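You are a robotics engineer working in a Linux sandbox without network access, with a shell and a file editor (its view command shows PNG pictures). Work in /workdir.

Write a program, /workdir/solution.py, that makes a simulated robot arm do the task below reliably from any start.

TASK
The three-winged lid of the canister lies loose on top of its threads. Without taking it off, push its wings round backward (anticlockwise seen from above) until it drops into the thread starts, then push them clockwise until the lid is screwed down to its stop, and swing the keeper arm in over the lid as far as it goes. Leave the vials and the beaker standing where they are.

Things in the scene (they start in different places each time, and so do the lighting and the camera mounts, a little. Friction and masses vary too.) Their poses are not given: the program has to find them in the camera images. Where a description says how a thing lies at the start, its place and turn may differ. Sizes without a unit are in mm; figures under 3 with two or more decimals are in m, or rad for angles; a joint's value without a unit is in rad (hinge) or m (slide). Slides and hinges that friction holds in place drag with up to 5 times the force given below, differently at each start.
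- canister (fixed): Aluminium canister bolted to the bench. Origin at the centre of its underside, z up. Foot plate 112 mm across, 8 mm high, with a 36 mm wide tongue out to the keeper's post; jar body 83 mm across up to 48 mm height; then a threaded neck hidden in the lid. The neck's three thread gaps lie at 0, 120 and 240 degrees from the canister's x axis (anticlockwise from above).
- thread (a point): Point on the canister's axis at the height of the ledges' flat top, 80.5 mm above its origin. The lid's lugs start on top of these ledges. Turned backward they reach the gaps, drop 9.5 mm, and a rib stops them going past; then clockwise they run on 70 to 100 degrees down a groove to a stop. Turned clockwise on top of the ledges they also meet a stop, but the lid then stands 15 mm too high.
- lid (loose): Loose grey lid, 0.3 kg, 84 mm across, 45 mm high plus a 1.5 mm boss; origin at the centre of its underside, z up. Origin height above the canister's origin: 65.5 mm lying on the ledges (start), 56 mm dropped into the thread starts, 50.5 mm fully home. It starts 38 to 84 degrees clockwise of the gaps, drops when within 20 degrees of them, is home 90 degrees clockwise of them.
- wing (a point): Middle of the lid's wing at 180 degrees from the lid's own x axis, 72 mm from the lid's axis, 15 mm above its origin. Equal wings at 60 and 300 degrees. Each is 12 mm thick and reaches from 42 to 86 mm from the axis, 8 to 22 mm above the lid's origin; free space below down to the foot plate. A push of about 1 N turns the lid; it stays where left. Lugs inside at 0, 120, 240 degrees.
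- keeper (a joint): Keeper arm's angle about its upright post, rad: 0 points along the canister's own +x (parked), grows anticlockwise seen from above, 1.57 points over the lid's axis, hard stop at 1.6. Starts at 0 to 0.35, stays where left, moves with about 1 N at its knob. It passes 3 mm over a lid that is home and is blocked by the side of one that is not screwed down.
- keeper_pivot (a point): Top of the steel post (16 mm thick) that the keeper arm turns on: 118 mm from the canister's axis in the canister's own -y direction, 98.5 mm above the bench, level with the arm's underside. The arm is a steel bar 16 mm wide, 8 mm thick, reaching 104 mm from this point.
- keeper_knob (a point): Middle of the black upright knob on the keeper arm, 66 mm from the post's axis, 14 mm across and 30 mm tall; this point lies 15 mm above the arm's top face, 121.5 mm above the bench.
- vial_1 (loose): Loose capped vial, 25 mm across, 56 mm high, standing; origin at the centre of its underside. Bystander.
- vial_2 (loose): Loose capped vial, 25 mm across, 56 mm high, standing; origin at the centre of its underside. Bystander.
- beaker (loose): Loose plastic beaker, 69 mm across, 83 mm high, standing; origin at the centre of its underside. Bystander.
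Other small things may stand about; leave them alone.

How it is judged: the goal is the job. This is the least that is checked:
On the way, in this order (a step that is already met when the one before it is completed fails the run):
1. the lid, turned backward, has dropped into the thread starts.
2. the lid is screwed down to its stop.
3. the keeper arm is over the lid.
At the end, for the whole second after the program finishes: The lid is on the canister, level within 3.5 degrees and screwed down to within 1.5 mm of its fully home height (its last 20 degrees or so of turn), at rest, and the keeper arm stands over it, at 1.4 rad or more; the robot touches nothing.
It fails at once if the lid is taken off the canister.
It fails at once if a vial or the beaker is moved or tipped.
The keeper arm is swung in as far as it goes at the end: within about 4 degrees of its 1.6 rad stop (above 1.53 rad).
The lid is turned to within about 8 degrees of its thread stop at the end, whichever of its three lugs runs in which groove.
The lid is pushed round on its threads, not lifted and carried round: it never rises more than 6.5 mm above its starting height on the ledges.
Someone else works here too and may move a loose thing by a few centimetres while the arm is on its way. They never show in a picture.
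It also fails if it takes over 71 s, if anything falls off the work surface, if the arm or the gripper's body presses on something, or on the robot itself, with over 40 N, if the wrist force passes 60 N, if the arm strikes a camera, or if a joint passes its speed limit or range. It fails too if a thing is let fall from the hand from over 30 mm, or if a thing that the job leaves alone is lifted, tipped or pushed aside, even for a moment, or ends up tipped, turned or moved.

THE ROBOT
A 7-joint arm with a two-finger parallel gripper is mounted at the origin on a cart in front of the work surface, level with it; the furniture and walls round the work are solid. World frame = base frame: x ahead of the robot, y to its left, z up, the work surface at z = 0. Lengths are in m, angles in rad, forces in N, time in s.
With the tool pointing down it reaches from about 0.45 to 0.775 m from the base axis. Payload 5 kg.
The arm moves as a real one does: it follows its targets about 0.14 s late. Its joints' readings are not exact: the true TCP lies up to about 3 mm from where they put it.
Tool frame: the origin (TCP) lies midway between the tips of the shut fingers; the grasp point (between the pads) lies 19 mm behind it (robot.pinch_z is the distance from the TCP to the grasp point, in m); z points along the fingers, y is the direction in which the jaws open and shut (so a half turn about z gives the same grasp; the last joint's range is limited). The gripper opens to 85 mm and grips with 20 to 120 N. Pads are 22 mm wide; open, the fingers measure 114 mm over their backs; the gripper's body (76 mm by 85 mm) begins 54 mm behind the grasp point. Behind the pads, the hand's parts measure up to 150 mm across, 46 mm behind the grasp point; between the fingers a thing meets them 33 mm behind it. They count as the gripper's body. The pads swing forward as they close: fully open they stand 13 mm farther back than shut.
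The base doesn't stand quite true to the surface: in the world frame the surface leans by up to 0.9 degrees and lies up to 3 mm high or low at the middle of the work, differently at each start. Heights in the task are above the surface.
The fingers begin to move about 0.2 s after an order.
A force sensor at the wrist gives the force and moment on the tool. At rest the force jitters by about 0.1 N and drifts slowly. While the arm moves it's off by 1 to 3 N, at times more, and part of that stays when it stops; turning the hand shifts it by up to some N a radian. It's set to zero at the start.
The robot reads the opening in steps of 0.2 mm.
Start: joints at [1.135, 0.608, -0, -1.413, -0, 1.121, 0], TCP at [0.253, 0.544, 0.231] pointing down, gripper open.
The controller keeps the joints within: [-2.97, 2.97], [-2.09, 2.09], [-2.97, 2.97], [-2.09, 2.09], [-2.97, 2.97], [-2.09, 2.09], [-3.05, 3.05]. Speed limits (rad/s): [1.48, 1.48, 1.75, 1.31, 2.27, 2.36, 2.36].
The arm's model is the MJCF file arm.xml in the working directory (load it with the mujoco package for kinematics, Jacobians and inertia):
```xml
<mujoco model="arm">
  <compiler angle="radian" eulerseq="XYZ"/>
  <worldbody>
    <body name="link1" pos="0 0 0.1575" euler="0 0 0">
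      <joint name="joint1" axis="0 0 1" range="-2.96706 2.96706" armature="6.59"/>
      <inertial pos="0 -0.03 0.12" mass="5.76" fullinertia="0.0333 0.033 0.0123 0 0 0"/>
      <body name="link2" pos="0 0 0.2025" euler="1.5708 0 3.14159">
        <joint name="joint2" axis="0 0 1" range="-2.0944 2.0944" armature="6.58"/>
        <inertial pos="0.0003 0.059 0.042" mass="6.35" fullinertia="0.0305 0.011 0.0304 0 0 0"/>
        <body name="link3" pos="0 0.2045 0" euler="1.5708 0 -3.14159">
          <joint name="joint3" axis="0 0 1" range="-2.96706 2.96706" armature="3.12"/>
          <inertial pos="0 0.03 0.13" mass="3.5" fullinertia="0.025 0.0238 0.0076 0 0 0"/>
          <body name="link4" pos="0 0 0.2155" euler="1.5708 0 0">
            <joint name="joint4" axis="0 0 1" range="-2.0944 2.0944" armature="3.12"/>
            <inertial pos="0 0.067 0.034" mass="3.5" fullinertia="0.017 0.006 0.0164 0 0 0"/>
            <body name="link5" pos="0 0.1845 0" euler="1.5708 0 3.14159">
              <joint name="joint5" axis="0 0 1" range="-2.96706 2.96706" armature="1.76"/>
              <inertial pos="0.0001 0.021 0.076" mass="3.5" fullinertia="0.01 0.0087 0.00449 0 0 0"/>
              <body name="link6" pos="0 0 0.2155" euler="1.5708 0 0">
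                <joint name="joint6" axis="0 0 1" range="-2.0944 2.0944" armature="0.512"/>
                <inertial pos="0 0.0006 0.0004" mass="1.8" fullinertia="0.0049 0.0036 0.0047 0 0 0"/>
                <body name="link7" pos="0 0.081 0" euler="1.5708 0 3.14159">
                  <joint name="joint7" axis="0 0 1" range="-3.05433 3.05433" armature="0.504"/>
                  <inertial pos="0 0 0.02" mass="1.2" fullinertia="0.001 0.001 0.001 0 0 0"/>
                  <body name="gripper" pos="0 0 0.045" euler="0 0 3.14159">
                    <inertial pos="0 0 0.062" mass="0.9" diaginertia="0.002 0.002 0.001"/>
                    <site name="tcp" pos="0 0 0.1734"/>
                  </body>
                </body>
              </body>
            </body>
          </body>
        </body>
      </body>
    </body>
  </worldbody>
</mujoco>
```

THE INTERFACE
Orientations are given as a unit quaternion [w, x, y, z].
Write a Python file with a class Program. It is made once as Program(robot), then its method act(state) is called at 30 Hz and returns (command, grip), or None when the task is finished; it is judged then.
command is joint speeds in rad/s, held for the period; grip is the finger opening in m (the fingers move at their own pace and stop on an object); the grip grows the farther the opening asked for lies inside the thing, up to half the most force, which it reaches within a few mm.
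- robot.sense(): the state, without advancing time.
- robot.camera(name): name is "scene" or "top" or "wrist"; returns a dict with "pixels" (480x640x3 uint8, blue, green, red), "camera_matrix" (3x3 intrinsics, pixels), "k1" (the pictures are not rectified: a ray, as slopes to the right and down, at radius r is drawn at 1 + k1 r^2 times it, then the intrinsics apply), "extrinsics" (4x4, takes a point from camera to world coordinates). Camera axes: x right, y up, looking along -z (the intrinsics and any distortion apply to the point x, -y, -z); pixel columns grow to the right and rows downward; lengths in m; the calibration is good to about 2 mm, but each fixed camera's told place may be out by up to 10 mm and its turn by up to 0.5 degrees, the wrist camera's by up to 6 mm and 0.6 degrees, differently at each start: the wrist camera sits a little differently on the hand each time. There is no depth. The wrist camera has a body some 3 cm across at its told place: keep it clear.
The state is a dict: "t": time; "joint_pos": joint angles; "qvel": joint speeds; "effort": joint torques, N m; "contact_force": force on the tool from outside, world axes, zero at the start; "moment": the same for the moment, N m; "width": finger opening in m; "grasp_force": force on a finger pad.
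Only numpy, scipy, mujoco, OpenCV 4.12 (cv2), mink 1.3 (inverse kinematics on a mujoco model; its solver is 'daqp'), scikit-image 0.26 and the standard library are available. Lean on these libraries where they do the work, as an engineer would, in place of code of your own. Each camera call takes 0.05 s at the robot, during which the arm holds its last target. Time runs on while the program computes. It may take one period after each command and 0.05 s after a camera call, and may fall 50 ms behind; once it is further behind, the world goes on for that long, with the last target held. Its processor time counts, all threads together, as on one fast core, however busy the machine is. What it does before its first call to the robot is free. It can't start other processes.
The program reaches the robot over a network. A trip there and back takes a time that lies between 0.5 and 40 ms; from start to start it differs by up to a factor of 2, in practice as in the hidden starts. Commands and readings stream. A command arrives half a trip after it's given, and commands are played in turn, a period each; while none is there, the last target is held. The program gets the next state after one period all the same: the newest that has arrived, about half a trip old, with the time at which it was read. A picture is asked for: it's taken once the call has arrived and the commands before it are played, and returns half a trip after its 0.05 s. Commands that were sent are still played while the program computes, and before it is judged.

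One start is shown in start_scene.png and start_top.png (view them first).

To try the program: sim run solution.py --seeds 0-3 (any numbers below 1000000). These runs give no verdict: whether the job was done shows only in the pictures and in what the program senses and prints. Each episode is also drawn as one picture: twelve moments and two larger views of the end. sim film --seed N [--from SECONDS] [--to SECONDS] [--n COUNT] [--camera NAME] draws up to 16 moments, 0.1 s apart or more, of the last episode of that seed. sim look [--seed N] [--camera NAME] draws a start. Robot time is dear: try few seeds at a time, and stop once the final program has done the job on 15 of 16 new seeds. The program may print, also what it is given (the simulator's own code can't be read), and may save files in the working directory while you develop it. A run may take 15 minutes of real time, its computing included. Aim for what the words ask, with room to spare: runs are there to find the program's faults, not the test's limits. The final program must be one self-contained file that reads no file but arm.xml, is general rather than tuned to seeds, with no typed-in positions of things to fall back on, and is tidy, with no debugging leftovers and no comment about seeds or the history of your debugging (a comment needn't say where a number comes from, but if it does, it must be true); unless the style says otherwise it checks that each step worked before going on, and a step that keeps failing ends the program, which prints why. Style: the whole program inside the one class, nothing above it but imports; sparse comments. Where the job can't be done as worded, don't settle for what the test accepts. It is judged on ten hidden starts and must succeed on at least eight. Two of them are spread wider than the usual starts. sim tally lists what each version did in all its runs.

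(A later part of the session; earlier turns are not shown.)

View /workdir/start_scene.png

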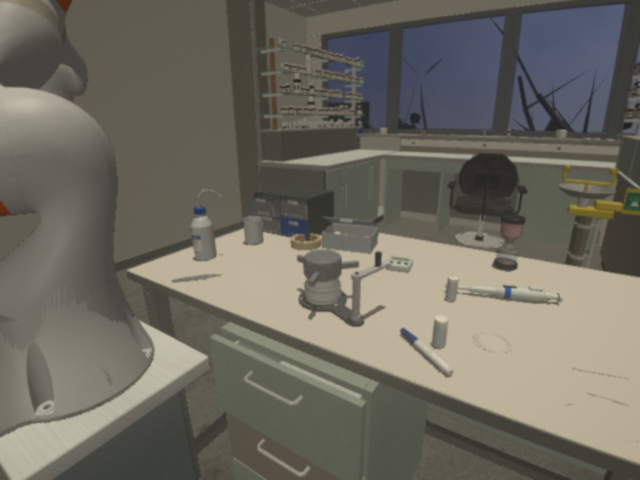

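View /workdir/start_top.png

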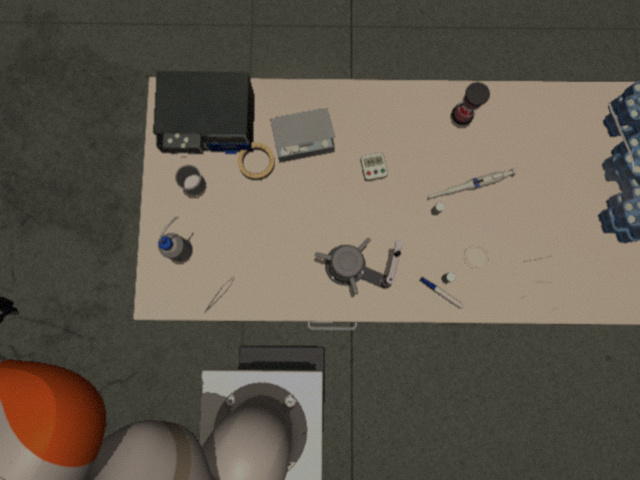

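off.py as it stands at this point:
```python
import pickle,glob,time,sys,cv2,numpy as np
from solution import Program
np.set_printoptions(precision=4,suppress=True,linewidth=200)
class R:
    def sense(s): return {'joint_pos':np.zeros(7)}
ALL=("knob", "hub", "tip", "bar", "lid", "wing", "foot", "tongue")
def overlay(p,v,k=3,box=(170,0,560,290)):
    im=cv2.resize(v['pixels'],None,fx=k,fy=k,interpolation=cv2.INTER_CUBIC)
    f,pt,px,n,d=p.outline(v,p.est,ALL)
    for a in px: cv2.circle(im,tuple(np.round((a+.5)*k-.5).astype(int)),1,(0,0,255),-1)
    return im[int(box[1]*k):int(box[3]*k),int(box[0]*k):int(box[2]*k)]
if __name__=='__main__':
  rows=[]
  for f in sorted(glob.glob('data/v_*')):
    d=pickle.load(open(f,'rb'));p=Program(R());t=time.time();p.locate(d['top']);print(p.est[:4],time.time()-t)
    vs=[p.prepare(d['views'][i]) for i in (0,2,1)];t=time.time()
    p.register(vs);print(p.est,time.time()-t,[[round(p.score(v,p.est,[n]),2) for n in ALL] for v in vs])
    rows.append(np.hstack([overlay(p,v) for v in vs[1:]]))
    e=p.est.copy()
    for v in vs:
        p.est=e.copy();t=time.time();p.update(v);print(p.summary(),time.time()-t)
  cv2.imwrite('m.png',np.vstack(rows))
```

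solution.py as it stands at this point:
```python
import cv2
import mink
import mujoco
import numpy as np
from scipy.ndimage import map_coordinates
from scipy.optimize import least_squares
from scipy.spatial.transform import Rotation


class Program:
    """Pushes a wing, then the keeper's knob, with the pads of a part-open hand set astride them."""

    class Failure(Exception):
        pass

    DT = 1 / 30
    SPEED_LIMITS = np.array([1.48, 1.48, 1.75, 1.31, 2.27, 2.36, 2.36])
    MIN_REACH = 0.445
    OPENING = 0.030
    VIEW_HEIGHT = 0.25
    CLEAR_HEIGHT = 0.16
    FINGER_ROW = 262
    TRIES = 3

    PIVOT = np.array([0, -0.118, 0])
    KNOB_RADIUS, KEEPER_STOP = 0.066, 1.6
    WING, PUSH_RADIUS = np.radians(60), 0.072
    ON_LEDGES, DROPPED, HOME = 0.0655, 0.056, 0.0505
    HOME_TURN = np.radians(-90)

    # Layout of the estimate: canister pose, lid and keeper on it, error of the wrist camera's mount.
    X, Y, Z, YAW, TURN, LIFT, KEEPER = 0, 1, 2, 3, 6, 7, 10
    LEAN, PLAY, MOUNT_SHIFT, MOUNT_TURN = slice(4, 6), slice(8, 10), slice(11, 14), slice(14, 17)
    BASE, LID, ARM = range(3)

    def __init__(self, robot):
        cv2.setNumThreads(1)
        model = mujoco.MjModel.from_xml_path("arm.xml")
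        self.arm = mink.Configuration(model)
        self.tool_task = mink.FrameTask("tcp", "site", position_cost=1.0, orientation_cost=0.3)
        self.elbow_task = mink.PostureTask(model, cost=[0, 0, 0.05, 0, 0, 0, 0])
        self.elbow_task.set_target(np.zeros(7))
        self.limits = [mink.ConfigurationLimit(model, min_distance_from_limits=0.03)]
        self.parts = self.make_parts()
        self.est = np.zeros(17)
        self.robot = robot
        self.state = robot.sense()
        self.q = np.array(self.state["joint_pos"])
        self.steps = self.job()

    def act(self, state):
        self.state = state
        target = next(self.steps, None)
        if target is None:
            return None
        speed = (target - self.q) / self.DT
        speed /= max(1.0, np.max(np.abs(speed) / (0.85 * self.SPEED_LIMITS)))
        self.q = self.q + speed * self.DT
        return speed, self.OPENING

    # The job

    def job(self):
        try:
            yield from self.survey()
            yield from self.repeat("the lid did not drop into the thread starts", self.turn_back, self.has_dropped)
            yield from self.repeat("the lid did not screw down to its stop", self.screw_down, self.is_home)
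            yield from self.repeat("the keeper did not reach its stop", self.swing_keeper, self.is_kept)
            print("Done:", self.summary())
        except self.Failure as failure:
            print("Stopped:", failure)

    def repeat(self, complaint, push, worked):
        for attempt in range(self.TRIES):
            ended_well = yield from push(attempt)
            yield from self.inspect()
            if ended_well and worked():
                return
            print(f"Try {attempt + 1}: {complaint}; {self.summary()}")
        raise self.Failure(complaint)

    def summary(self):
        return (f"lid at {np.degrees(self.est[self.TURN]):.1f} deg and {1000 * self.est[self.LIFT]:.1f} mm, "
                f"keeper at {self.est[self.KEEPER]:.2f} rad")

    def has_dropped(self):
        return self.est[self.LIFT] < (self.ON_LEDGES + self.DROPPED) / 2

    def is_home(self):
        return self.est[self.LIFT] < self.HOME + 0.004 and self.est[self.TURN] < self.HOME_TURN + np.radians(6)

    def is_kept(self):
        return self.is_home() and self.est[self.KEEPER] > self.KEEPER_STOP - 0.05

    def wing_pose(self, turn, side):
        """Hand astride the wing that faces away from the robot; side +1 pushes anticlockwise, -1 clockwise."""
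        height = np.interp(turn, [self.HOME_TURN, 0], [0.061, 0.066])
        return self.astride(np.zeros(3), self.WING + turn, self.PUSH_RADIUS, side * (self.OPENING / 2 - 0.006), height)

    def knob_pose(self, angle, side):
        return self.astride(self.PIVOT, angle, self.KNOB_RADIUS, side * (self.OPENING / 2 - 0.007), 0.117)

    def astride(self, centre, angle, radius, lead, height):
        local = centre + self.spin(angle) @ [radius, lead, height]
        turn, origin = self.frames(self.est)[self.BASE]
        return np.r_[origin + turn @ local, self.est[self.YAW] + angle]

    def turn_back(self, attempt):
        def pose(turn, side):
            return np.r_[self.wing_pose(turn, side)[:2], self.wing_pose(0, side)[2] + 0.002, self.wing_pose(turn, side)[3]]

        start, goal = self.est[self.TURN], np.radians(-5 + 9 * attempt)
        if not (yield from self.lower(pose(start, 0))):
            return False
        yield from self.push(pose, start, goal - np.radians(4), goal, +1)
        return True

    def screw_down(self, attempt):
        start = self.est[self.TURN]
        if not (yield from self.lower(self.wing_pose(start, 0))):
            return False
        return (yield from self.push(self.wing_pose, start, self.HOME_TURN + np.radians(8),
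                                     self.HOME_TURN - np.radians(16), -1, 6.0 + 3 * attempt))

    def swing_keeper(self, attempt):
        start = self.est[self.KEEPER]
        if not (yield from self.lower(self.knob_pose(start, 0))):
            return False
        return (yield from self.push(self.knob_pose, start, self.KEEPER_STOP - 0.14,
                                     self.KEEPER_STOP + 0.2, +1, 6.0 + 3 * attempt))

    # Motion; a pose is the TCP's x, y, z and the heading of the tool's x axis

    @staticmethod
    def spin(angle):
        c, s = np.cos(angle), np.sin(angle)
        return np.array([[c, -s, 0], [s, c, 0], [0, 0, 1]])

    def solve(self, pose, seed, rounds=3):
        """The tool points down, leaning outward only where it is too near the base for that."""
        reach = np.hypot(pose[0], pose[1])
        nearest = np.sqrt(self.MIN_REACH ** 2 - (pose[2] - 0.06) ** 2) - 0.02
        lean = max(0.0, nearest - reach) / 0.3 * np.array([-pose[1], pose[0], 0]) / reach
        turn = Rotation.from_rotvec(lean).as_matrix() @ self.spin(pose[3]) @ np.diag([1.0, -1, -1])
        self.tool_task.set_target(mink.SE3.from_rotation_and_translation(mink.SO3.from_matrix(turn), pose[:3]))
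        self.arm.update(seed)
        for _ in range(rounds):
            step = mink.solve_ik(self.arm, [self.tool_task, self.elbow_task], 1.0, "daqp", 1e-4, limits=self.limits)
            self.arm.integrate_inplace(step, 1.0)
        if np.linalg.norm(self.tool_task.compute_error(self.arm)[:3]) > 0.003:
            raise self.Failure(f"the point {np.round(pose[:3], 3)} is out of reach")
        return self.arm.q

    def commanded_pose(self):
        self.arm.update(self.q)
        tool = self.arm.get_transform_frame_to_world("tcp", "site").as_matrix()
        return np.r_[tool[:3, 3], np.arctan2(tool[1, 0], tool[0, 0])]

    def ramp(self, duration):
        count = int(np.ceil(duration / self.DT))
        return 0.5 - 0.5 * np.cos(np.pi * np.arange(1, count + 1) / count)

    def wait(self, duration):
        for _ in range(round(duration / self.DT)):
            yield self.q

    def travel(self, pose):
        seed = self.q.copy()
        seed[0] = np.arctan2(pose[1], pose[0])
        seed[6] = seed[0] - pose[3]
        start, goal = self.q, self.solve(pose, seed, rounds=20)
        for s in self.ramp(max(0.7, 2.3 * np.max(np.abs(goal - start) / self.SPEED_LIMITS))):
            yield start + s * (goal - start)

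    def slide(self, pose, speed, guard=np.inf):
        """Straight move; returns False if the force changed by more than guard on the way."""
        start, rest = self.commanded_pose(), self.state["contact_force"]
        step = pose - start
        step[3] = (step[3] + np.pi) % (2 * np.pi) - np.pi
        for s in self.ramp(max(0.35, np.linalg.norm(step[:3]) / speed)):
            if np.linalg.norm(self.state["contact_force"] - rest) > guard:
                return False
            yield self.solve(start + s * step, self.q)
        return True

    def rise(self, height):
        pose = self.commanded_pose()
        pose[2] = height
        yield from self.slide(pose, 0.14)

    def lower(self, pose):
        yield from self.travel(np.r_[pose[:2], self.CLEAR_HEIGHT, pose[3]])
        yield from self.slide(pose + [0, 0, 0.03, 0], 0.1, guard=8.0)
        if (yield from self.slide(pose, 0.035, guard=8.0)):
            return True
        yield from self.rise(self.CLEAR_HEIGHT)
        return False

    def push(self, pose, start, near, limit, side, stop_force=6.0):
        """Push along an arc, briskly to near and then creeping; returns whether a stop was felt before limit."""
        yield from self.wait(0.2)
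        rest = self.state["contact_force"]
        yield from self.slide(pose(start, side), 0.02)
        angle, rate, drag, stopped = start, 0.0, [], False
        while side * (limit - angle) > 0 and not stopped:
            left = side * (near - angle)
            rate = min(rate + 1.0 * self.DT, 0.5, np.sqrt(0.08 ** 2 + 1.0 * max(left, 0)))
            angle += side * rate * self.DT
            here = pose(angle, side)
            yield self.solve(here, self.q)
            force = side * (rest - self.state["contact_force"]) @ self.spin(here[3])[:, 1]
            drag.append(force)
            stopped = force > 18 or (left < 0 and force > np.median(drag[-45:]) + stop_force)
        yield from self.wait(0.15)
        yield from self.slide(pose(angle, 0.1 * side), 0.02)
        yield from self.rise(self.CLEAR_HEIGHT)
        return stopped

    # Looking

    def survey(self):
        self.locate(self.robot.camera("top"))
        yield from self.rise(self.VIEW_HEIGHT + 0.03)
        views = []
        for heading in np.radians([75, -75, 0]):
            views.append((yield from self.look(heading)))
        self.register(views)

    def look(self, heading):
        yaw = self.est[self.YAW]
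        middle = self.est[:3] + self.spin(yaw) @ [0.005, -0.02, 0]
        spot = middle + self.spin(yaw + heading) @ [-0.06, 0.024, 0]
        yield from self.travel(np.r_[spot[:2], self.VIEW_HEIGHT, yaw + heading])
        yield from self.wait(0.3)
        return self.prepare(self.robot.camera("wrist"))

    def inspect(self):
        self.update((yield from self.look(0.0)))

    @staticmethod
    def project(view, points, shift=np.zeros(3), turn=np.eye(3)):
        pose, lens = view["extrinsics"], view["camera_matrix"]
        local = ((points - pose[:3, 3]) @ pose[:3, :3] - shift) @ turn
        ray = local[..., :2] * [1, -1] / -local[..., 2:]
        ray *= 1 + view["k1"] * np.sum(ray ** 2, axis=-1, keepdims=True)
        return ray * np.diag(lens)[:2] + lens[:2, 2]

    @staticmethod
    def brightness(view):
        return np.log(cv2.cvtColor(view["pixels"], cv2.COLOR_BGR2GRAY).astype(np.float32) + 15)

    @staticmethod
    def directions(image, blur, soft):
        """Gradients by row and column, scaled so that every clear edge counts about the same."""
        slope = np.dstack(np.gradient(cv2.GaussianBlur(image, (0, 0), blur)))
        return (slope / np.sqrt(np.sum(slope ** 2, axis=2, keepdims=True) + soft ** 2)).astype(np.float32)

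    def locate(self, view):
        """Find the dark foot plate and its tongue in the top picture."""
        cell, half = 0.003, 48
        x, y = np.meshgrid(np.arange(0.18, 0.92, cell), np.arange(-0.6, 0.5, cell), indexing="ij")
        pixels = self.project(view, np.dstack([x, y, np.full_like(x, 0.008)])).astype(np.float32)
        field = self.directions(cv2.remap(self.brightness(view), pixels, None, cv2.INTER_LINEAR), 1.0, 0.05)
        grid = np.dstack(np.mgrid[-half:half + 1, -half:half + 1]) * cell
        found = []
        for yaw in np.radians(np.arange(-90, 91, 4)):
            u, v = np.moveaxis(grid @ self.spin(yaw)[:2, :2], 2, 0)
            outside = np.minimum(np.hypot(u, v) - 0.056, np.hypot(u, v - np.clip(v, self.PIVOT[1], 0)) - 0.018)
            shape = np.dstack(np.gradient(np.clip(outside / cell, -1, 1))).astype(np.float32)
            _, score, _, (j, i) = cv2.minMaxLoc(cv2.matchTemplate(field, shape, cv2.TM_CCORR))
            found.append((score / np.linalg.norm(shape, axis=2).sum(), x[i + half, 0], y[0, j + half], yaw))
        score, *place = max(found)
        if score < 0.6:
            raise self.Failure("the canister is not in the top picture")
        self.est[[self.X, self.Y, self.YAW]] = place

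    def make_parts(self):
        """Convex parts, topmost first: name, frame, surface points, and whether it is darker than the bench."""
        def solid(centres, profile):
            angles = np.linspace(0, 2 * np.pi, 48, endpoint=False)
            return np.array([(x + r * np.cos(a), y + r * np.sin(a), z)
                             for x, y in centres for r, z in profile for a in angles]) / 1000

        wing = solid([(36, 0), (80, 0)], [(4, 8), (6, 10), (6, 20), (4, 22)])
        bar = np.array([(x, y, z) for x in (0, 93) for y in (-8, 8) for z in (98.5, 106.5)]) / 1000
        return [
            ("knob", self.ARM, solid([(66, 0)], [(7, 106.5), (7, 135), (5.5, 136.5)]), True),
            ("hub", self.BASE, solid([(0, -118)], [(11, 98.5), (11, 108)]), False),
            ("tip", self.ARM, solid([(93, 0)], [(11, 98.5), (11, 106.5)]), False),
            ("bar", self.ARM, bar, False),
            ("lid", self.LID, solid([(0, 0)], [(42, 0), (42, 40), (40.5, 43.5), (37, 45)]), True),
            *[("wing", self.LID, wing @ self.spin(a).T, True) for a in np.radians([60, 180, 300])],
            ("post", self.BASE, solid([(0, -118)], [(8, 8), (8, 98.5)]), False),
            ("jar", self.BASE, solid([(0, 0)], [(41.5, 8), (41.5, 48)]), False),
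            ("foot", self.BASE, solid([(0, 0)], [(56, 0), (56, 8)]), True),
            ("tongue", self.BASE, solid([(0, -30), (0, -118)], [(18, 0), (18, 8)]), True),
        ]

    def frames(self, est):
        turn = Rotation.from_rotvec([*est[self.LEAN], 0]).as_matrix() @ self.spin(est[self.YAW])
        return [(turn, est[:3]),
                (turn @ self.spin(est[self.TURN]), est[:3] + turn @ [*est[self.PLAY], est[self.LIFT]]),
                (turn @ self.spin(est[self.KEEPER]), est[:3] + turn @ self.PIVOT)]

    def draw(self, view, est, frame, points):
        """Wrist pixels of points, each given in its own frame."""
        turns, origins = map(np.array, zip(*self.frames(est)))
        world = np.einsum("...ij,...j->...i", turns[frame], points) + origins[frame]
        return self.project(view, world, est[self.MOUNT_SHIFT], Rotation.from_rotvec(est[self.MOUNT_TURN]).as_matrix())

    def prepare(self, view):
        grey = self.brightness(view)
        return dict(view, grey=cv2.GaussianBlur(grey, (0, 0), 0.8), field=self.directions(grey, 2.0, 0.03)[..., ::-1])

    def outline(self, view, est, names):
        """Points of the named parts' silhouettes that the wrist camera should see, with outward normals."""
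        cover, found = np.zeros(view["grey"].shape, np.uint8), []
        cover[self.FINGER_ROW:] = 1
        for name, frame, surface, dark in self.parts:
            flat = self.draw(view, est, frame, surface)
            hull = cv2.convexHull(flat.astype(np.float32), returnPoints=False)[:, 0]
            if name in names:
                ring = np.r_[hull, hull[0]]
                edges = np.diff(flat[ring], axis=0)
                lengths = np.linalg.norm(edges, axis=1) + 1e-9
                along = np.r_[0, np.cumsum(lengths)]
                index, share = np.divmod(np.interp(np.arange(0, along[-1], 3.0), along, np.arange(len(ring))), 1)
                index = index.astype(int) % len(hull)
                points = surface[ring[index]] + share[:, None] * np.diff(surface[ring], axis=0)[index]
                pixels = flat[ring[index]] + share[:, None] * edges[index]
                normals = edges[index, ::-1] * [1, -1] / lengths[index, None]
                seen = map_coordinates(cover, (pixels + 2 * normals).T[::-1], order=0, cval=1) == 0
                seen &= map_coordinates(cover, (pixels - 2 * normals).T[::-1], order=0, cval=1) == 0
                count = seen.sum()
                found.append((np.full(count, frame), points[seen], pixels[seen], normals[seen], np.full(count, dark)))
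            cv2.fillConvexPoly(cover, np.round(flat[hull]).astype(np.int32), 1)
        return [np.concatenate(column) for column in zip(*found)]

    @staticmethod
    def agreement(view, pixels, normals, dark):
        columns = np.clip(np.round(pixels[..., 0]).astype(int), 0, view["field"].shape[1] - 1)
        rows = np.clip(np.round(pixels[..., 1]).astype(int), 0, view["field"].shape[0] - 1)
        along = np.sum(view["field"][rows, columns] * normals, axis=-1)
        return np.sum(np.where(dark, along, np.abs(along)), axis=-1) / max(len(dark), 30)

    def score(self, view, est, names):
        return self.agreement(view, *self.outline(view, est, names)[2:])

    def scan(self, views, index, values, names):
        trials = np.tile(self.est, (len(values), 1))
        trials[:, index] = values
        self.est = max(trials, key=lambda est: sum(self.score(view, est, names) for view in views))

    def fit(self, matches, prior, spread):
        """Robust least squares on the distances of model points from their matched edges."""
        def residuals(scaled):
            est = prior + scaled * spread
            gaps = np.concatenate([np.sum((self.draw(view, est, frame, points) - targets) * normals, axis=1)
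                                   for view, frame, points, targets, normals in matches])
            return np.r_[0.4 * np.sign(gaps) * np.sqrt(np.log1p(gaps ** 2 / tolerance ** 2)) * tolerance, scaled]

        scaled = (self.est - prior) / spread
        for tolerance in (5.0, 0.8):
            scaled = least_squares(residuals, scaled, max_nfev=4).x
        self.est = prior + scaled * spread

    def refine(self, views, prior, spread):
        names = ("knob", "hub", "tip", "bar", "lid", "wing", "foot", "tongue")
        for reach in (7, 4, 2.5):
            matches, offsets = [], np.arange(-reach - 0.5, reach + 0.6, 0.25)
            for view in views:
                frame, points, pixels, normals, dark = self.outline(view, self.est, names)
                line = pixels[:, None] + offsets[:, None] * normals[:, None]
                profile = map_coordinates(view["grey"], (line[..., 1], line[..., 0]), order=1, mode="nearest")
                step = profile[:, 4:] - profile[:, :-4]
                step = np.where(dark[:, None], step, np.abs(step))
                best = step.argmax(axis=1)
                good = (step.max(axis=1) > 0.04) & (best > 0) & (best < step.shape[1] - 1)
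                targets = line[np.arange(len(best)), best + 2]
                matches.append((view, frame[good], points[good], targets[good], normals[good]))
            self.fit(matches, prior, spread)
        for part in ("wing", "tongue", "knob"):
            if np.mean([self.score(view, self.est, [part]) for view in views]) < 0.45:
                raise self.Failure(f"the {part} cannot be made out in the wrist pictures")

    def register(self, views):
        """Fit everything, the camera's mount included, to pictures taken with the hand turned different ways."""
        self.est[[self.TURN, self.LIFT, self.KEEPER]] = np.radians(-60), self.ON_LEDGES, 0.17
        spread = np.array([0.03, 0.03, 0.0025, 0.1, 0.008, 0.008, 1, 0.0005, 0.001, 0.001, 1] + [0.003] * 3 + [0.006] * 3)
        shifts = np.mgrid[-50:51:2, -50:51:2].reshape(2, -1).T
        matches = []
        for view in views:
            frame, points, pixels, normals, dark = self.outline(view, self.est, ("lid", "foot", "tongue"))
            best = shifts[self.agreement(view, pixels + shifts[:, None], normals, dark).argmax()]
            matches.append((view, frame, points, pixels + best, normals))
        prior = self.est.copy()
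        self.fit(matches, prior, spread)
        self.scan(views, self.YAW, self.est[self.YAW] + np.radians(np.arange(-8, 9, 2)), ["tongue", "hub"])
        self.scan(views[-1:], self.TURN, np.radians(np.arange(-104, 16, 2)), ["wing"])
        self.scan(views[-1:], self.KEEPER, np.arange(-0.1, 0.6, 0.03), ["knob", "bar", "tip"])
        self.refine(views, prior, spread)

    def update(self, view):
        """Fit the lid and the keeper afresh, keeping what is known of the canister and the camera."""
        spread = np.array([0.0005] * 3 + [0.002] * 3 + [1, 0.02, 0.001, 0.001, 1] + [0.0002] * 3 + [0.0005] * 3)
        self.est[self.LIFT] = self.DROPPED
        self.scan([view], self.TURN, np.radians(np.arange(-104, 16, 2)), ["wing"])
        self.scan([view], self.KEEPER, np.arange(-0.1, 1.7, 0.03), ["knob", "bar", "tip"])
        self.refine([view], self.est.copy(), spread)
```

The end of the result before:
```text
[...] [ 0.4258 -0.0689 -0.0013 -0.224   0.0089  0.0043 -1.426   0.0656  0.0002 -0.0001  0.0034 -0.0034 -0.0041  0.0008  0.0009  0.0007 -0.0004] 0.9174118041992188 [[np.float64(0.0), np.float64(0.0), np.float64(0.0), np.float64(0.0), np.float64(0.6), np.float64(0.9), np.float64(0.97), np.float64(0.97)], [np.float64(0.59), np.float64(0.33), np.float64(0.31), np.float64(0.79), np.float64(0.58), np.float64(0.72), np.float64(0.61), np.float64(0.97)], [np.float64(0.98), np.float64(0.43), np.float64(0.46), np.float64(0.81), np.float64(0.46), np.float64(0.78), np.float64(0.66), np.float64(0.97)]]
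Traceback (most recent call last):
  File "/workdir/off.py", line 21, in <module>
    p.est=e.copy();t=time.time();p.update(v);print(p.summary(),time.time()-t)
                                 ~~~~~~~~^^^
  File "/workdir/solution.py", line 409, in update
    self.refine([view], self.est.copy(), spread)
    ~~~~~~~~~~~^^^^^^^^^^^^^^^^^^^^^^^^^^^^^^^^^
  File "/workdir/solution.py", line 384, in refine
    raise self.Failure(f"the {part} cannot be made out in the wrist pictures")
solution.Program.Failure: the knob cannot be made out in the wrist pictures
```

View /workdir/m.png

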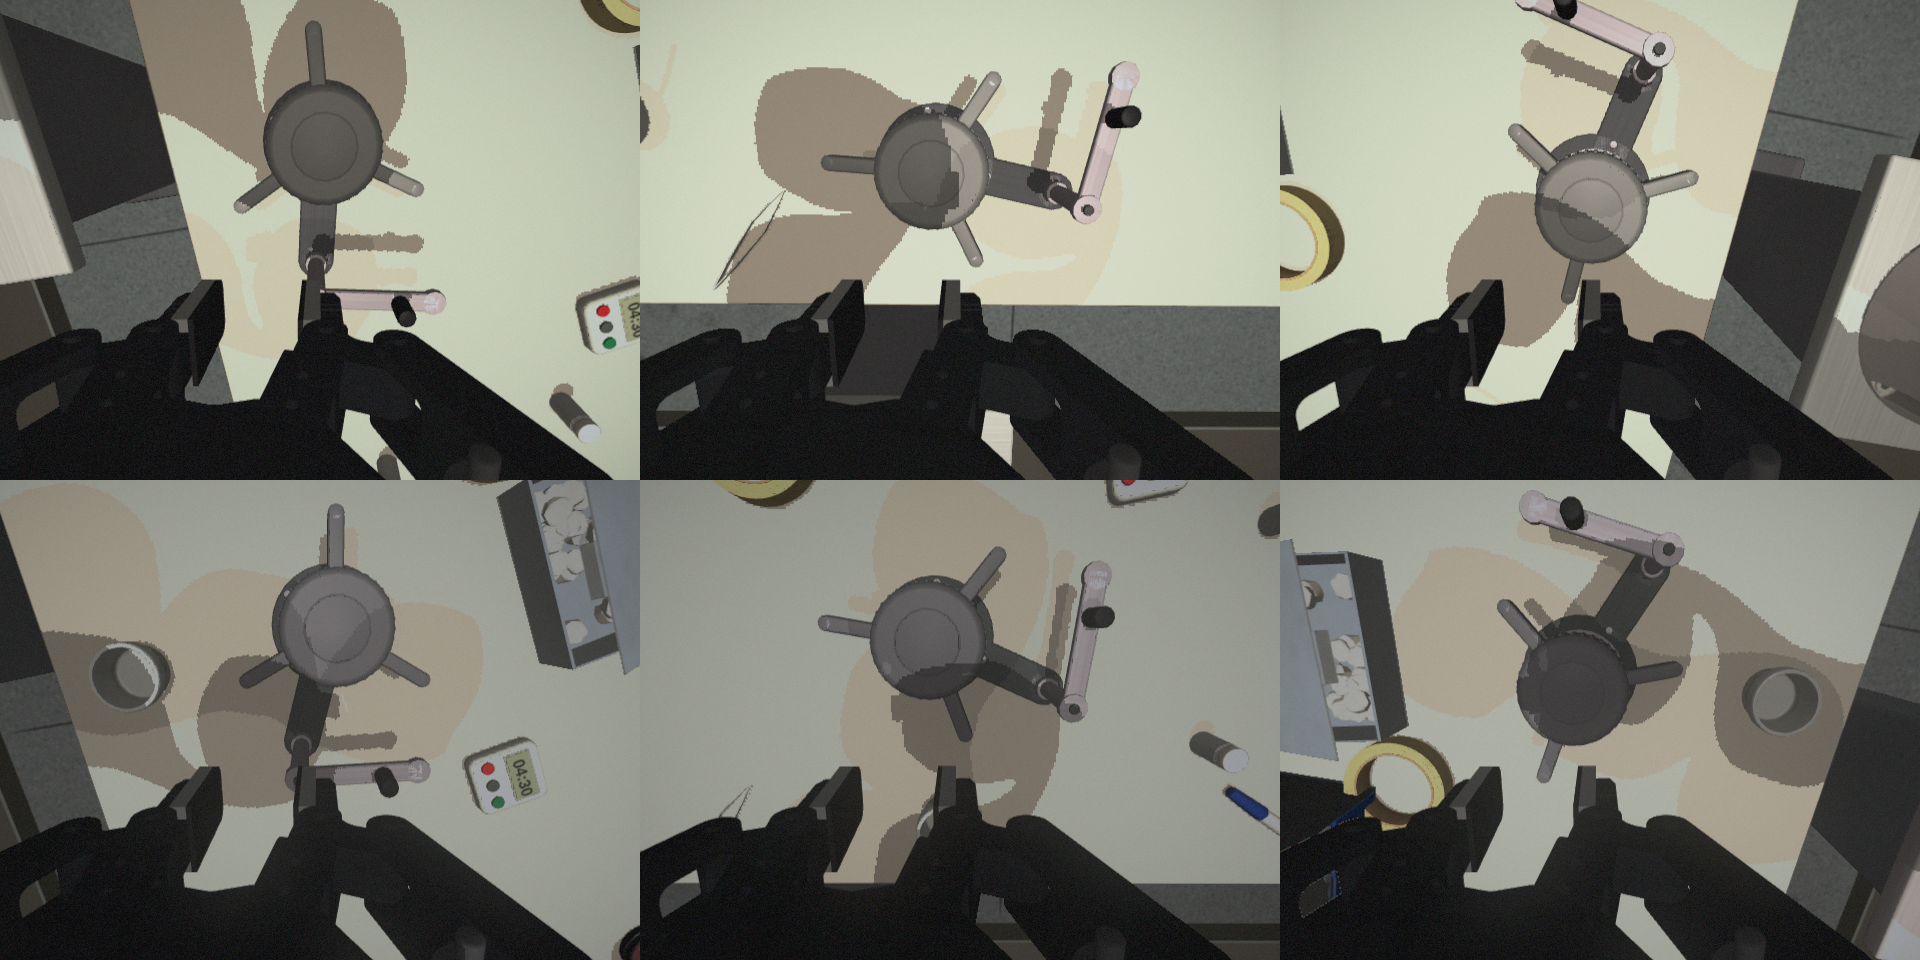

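```bash
cd /workdir; sed -i 's/    for v in vs:$/    for v in vs[1:]:/; s/round(p.score(v,p.est,\[n\]),2)/round(float(p.score(v,p.est,[n])),2)/' off.py; python off.py
```

View /workdir/m.png

```text
[ 0.429  -0.069   0.     -0.2443] 0.42330336570739746
[ 0.4258 -0.0689 -0.0013 -0.224   0.0089  0.0043 -1.426   0.0656  0.0002 -0.0001  0.0034 -0.0034 -0.0041  0.0008  0.0009  0.0007 -0.0004] 0.8477034568786621 [[0.0, 0.0, 0.0, 0.0, 0.6, 0.9, 0.97, 0.97], [0.59, 0.33, 0.31, 0.79, 0.58, 0.72, 0.61, 0.97], [0.98, 0.43, 0.46, 0.81, 0.46, 0.78, 0.66, 0.97]]
lid at -81.7 deg and 65.6 mm, keeper at 0.00 rad 0.4585871696472168
lid at -81.7 deg and 65.7 mm, keeper at 0.00 rad 0.40240049362182617
[ 0.549  -0.117   0.     -0.4538] 0.4008820056915283
[ 0.5524 -0.1166 -0.0014 -0.4187  0.0008  0.0103 -1.3219  0.0656  0.0002  0.0003  0.3027 -0.0015 -0.0013  0.0017  0.0034 -0.0006 -0.0005] 0.76698899269104 [[0.0, 0.0, 0.0, 0.0, 0.45, 0.85, 0.96, 0.97], [0.98, 0.57, 0.56, 0.64, 0.65, 0.8, 0.7, 0.97], [0.97, 0.65, 0.58, 0.84, 0.53, 0.82, 0.72, 0.97]]
lid at -75.7 deg and 65.8 mm, keeper at 0.30 rad 0.3952469825744629
lid at -75.8 deg and 65.8 mm, keeper at 0.30 rad 0.39931559562683105
```

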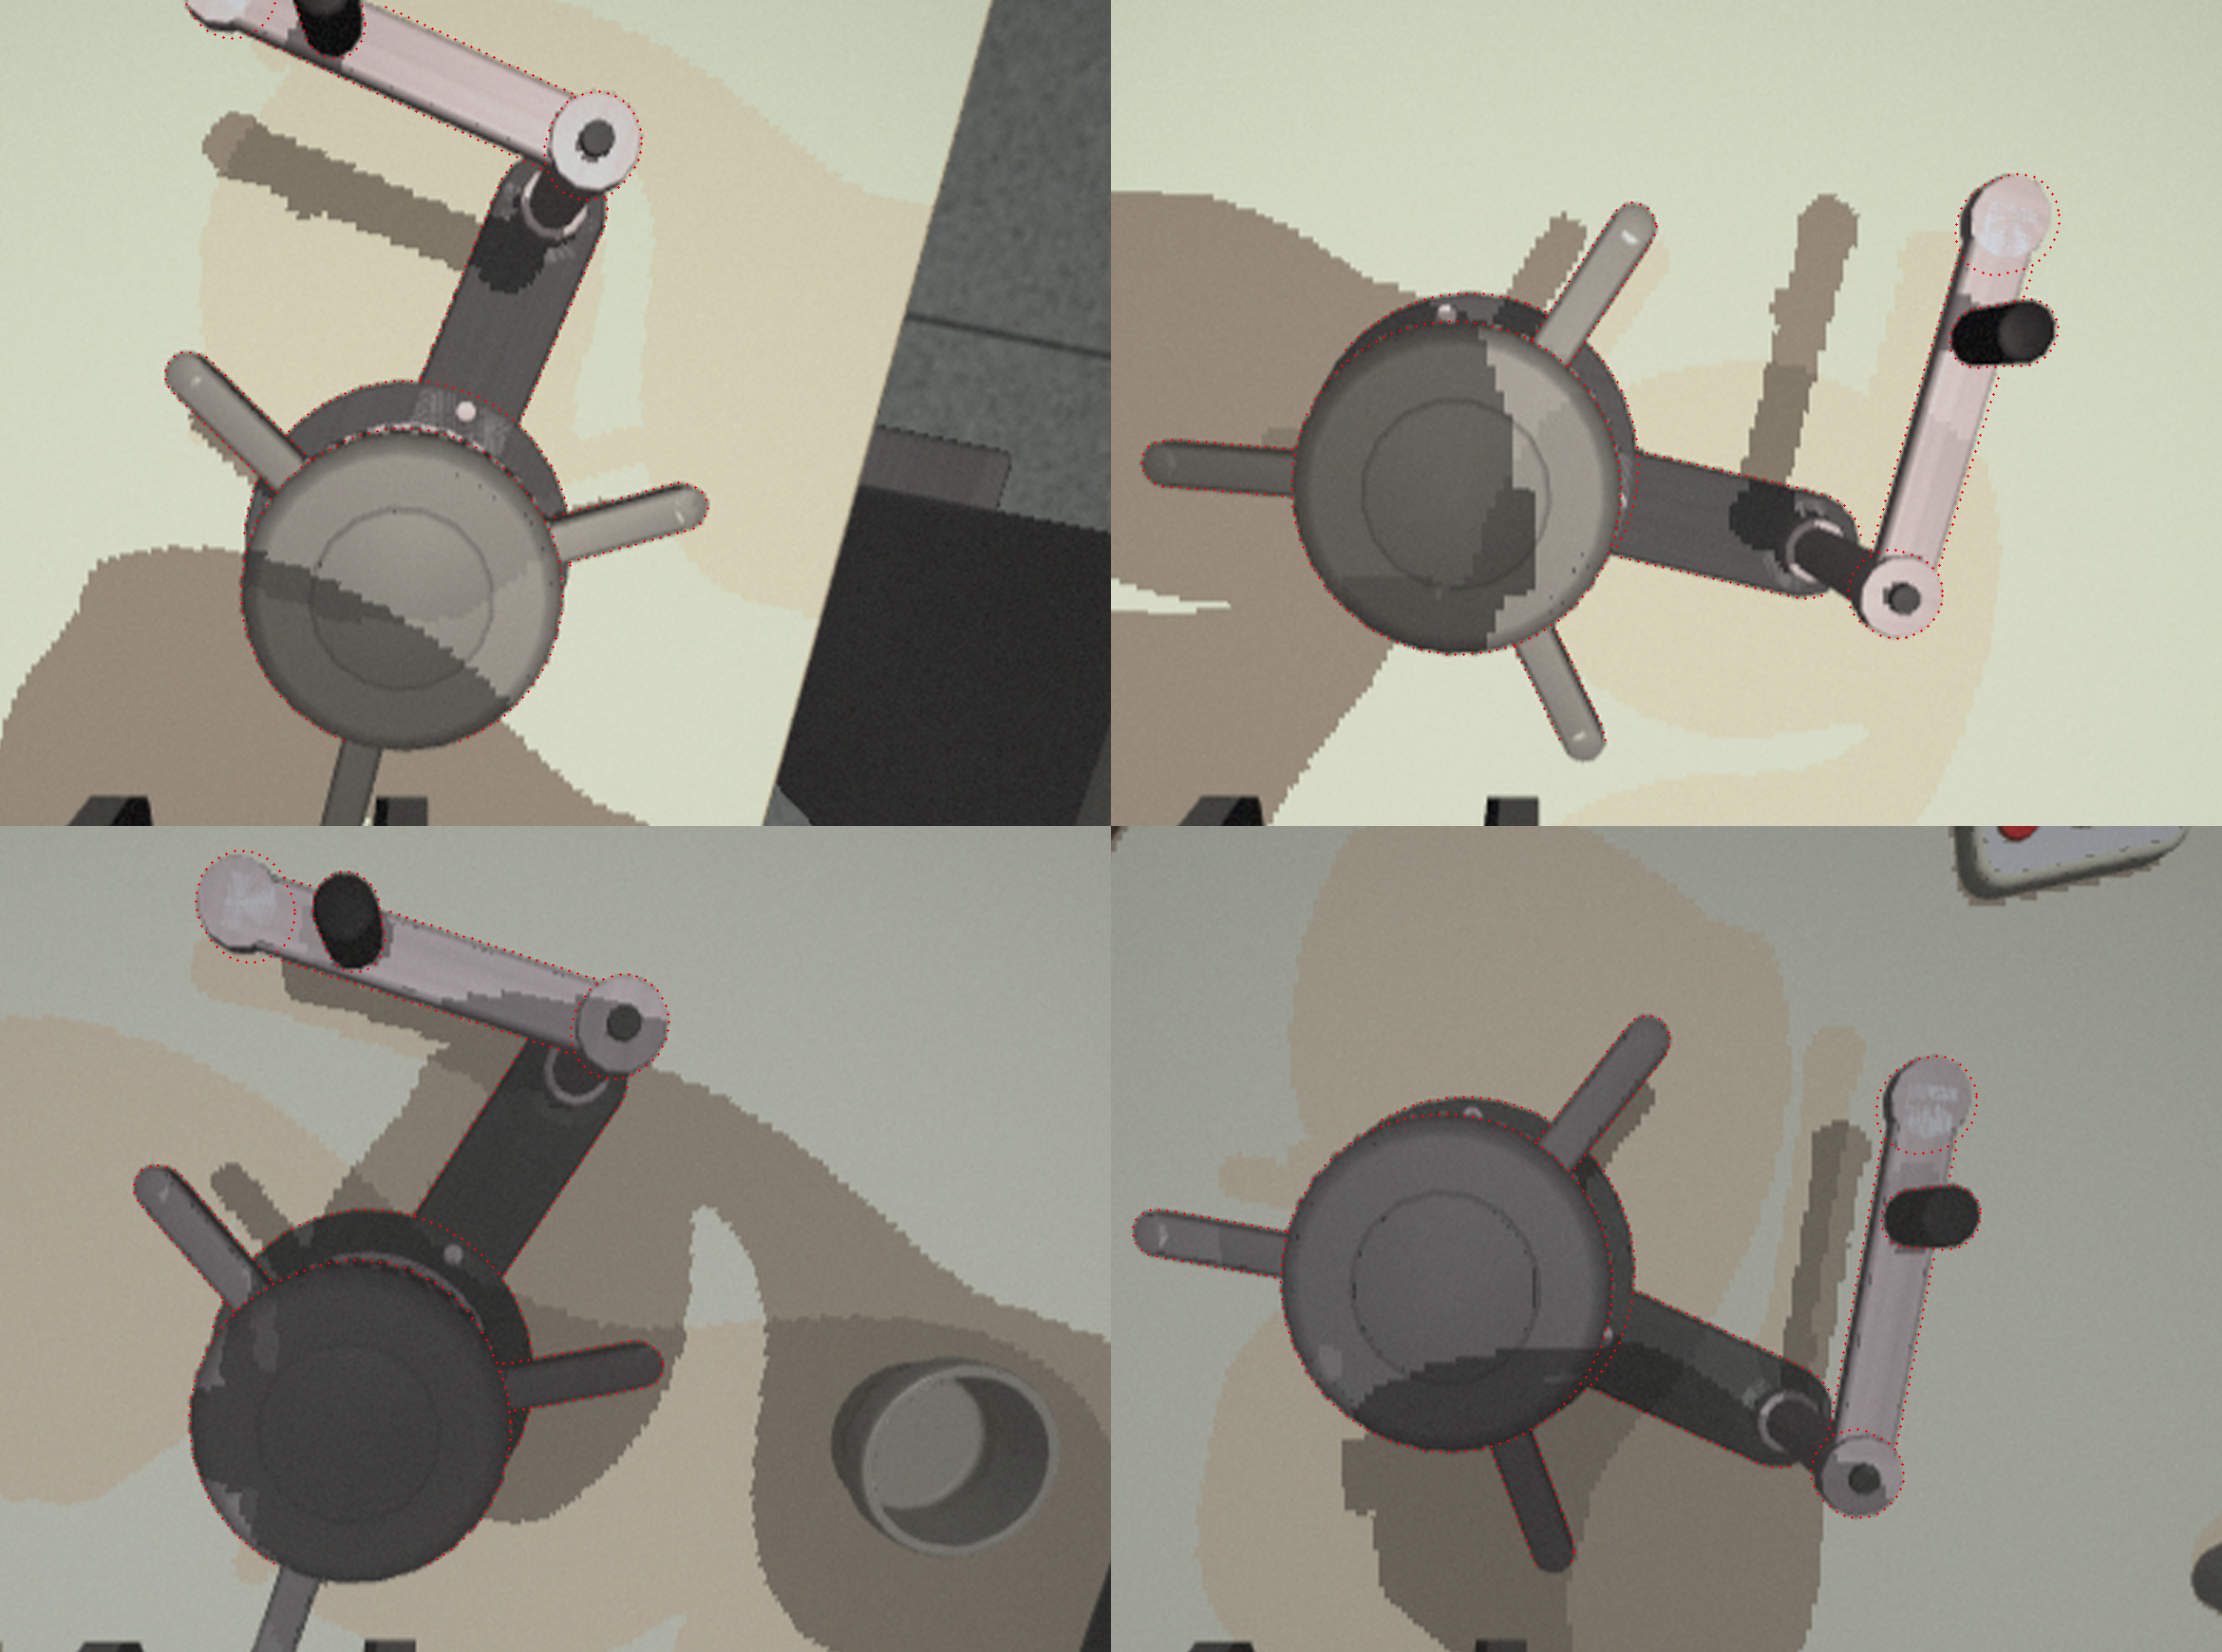

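```bash
cd /workdir; python - <<'E'
s=open('solution.py').read()
a=s.index('    def wing_pose'); b=s.index('    # Motion;')
s=s[:a]+'''    def astride(self, centre, angle, radius, lead, height):
        turn, origin = self.frames(self.est)[self.BASE]
        local = centre + self.spin(angle) @ [radius, lead, height]
        return np.r_[origin + turn @ local, self.est[self.YAW] + angle]

    def wing_pose(self, turn, side, height):
        """Hand astride the wing on the far side; side +1 lays a pad on it to push anticlockwise, -1 clockwise."""
        return self.astride(np.zeros(3), self.WING + turn, self.PUSH_RADIUS, side * (self.OPENING / 2 - 0.006), height)

    def turn_back(self, attempt):
        def pose(turn, side):
            return self.wing_pose(turn, side, 0.067)

        goal = np.radians(-5 + 9 * attempt)
        return (yield from self.push(pose, +1, self.est[self.TURN], goal - np.radians(3), goal)) != "obstructed"

    def screw_down(self, attempt):
        def pose(turn, side):
            return self.wing_pose(turn, side, np.interp(turn, [self.HOME_TURN, 0], [0.061, 0.066]))

        near, limit = self.HOME_TURN + np.radians([7, -16])
        return (yield from self.push(pose, -1, self.est[self.TURN], near, limit, 6 + 3 * attempt)) == "stopped"

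    def swing_keeper(self, attempt):
        def pose(angle, side):
            return self.astride(self.PIVOT, angle, self.KNOB_RADIUS, side * (self.OPENING / 2 - 0.007), 0.117)

        near, limit = self.KEEPER_STOP - 0.12, self.KEEPER_STOP + 0.2
        return (yield from self.push(pose, +1, self.est[self.KEEPER], near, limit, 6 + 3 * attempt)) == "stopped"

'''+s[b:]
a=s.index('    def lower('); b=s.index('    # Looking')
s=s[:a]+'''    def push(self, pose, side, angle, near, limit, stop_force=6.0):
        """Come down astride, push along the arc (briskly to near, then creeping until a stop or limit), and leave."""
        start = pose(angle, 0)
        yield from self.travel(np.r_[start[:2], self.CLEAR_HEIGHT, start[3]])
        if not ((yield from self.slide(start + [0, 0, 0.03, 0], 0.1, guard=8.0))
                and (yield from self.slide(start, 0.03, guard=8.0))):
            yield from self.rise(self.CLEAR_HEIGHT)
            return "obstructed"
        yield from self.wait(0.2)
        rest = self.state["contact_force"]
        yield from self.slide(pose(angle, side), 0.02)
        rate, drag, stopped = 0.0, [], False
        while side * (limit - angle) > 0 and not stopped:
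            left = side * (near - angle)
            rate = min(rate + 1.0 * self.DT, 0.5, np.sqrt(0.08 ** 2 + max(left, 0)))
            angle += side * rate * self.DT
            here = pose(angle, side)
            yield self.solve(here, self.q)
            drag.append(side * (rest - self.state["contact_force"]) @ self.spin(here[3])[:, 1])
            stopped = drag[-1] > 18 or (left < 0 and drag[-1] > np.median(drag[-75:]) + stop_force)
        yield from self.slide(pose(angle, 0), 0.02)
        yield from self.rise(self.CLEAR_HEIGHT)
        return "stopped" if stopped else "free"

'''+s[b:]
s=s.replace("[-0.06, 0.024, 0]","[-0.042, 0.024, 0]")
s=s.replace("for x in (0, 93) for y in (-8, 8)","for x in (0, 94) for y in (-7.5, 7.5)")
s=s.replace("[(11, 98.5), (11, 108)]","[(10, 100), (10, 108)]").replace("solid([(93, 0)], [(11, 98.5), (11, 106.5)])","solid([(94, 0)], [(10, 98.5), (10, 106.5)])")
s=s.replace("np.mean([self.score(view, self.est, [part]) for view in views]) < 0.45","self.score(views[-1], self.est, [part]) < 0.4")
open('solution.py','w').write(s)
E
cat > tail.py <<'E'


import pickle
_Base=Program
class Program(_Base):
    def __init__(s,robot):
        s.log=[];s.pics=[];s.phase='';super().__init__(robot)
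    def locate(s,v):
        s.top=v;super().locate(v);s.coarse=s.est.copy()
    def prepare(s,v):
        s.pics.append(v);return super().prepare(v)
    def refine(s,views,*a):
        try: super().refine(views,*a)
        finally:
            s.pics[-1]['est']=s.est.copy()
            print('t=%.1f'%s.state['t'],s.summary(),'play',(s.est[8:10]*1000).round(1),[round(float(s.score(views[-1],s.est,[n])),2) for n in ('wing','tongue','knob')])
            if len(views)>1: print('  pos',s.est[:3].round(4),'yaw %.1f'%np.degrees(s.est[3]),'mount',(s.est[11:14]*1000).round(1))
    def push(s,*a):
        r=yield from super().push(*a);print('  push',r);return r
    def act(s,st):
        r=super().act(st)
        s.log.append(np.r_[st['t'],st['contact_force'],st['joint_pos'],s.q,st['width'],st['grasp_force']])
        if r is None: pickle.dump(dict(log=np.array(s.log),pics=s.pics,top=s.top),open('data/r_%.3f_%.3f.pkl'%tuple(s.coarse[:2]),'wb'))
        return r
E
cat solution.py tail.py > dev.py; sim run dev.py --seeds 4-5
```

```text
seed 4: ran (39.86 s, 1.2 s of it while the program computed)
  peaks (forces smoothed over 0.04 s; joint_speed as a share of its limit): {'wrist_N': 16.42, 'joint_speed': 0.67}
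  printed:
    t=7.8 lid at -75.8 deg and 65.4 mm, keeper at 0.31 rad play [0.3 0.4] [0.85, 0.96, 0.97]
      pos [ 0.5523 -0.1166 -0.001 ] yaw -23.9 mount [-1.8 -1.2  1.2]
      push free
    t=17.3 lid at -5.7 deg and 56.1 mm, keeper at 0.31 rad play [-0.7  0.9] [0.72, 0.96, 0.97]
      push stopped
    t=28.0 lid at -89.5 deg and 49.7 mm, keeper at 0.31 rad play [-0.4 -0.3] [0.8, 0.96, 0.97]
      push stopped
    t=38.3 lid at -89.5 deg and 50.0 mm, keeper at 1.60 rad play [-0.1 -0.5] [0.8, 0.97, 0.86]
    Done: lid at -89.5 deg and 50.0 mm, keeper at 1.60 rad
seed 5: ran (40.56 s, 1.32 s of it while the program computed)
  peaks (forces smoothed over 0.04 s; joint_speed as a share of its limit): {'wrist_N': 11.86, 'joint_speed': 0.68}
  printed:
    t=7.9 lid at -81.7 deg and 65.5 mm, keeper at 0.01 rad play [ 0.5 -0. ] [0.79, 0.97, 0.99]
      pos [ 0.4257 -0.0688 -0.0011] yaw -12.8 mount [-3.6 -4.3  0.5]
      push free
    t=17.7 lid at -6.0 deg and 56.2 mm, keeper at 0.01 rad play [-0.4  0.6] [0.57, 0.97, 0.98]
      push stopped
    t=28.3 lid at -89.4 deg and 50.1 mm, keeper at 0.02 rad play [-0.2 -0.6] [0.75, 0.97, 0.99]
      push stopped
    t=39.0 lid at -89.4 deg and 50.4 mm, keeper at 1.59 rad play [ 0.  -0.6] [0.75, 0.98, 0.91]
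    Done: lid at -89.4 deg and 50.4 mm, keeper at 1.59 rad
seed 4 drawn, picture: /workdir/pics/film_5_4.png
seed 5 drawn, picture: /workdir/pics/film_5_5.png
2 run
```

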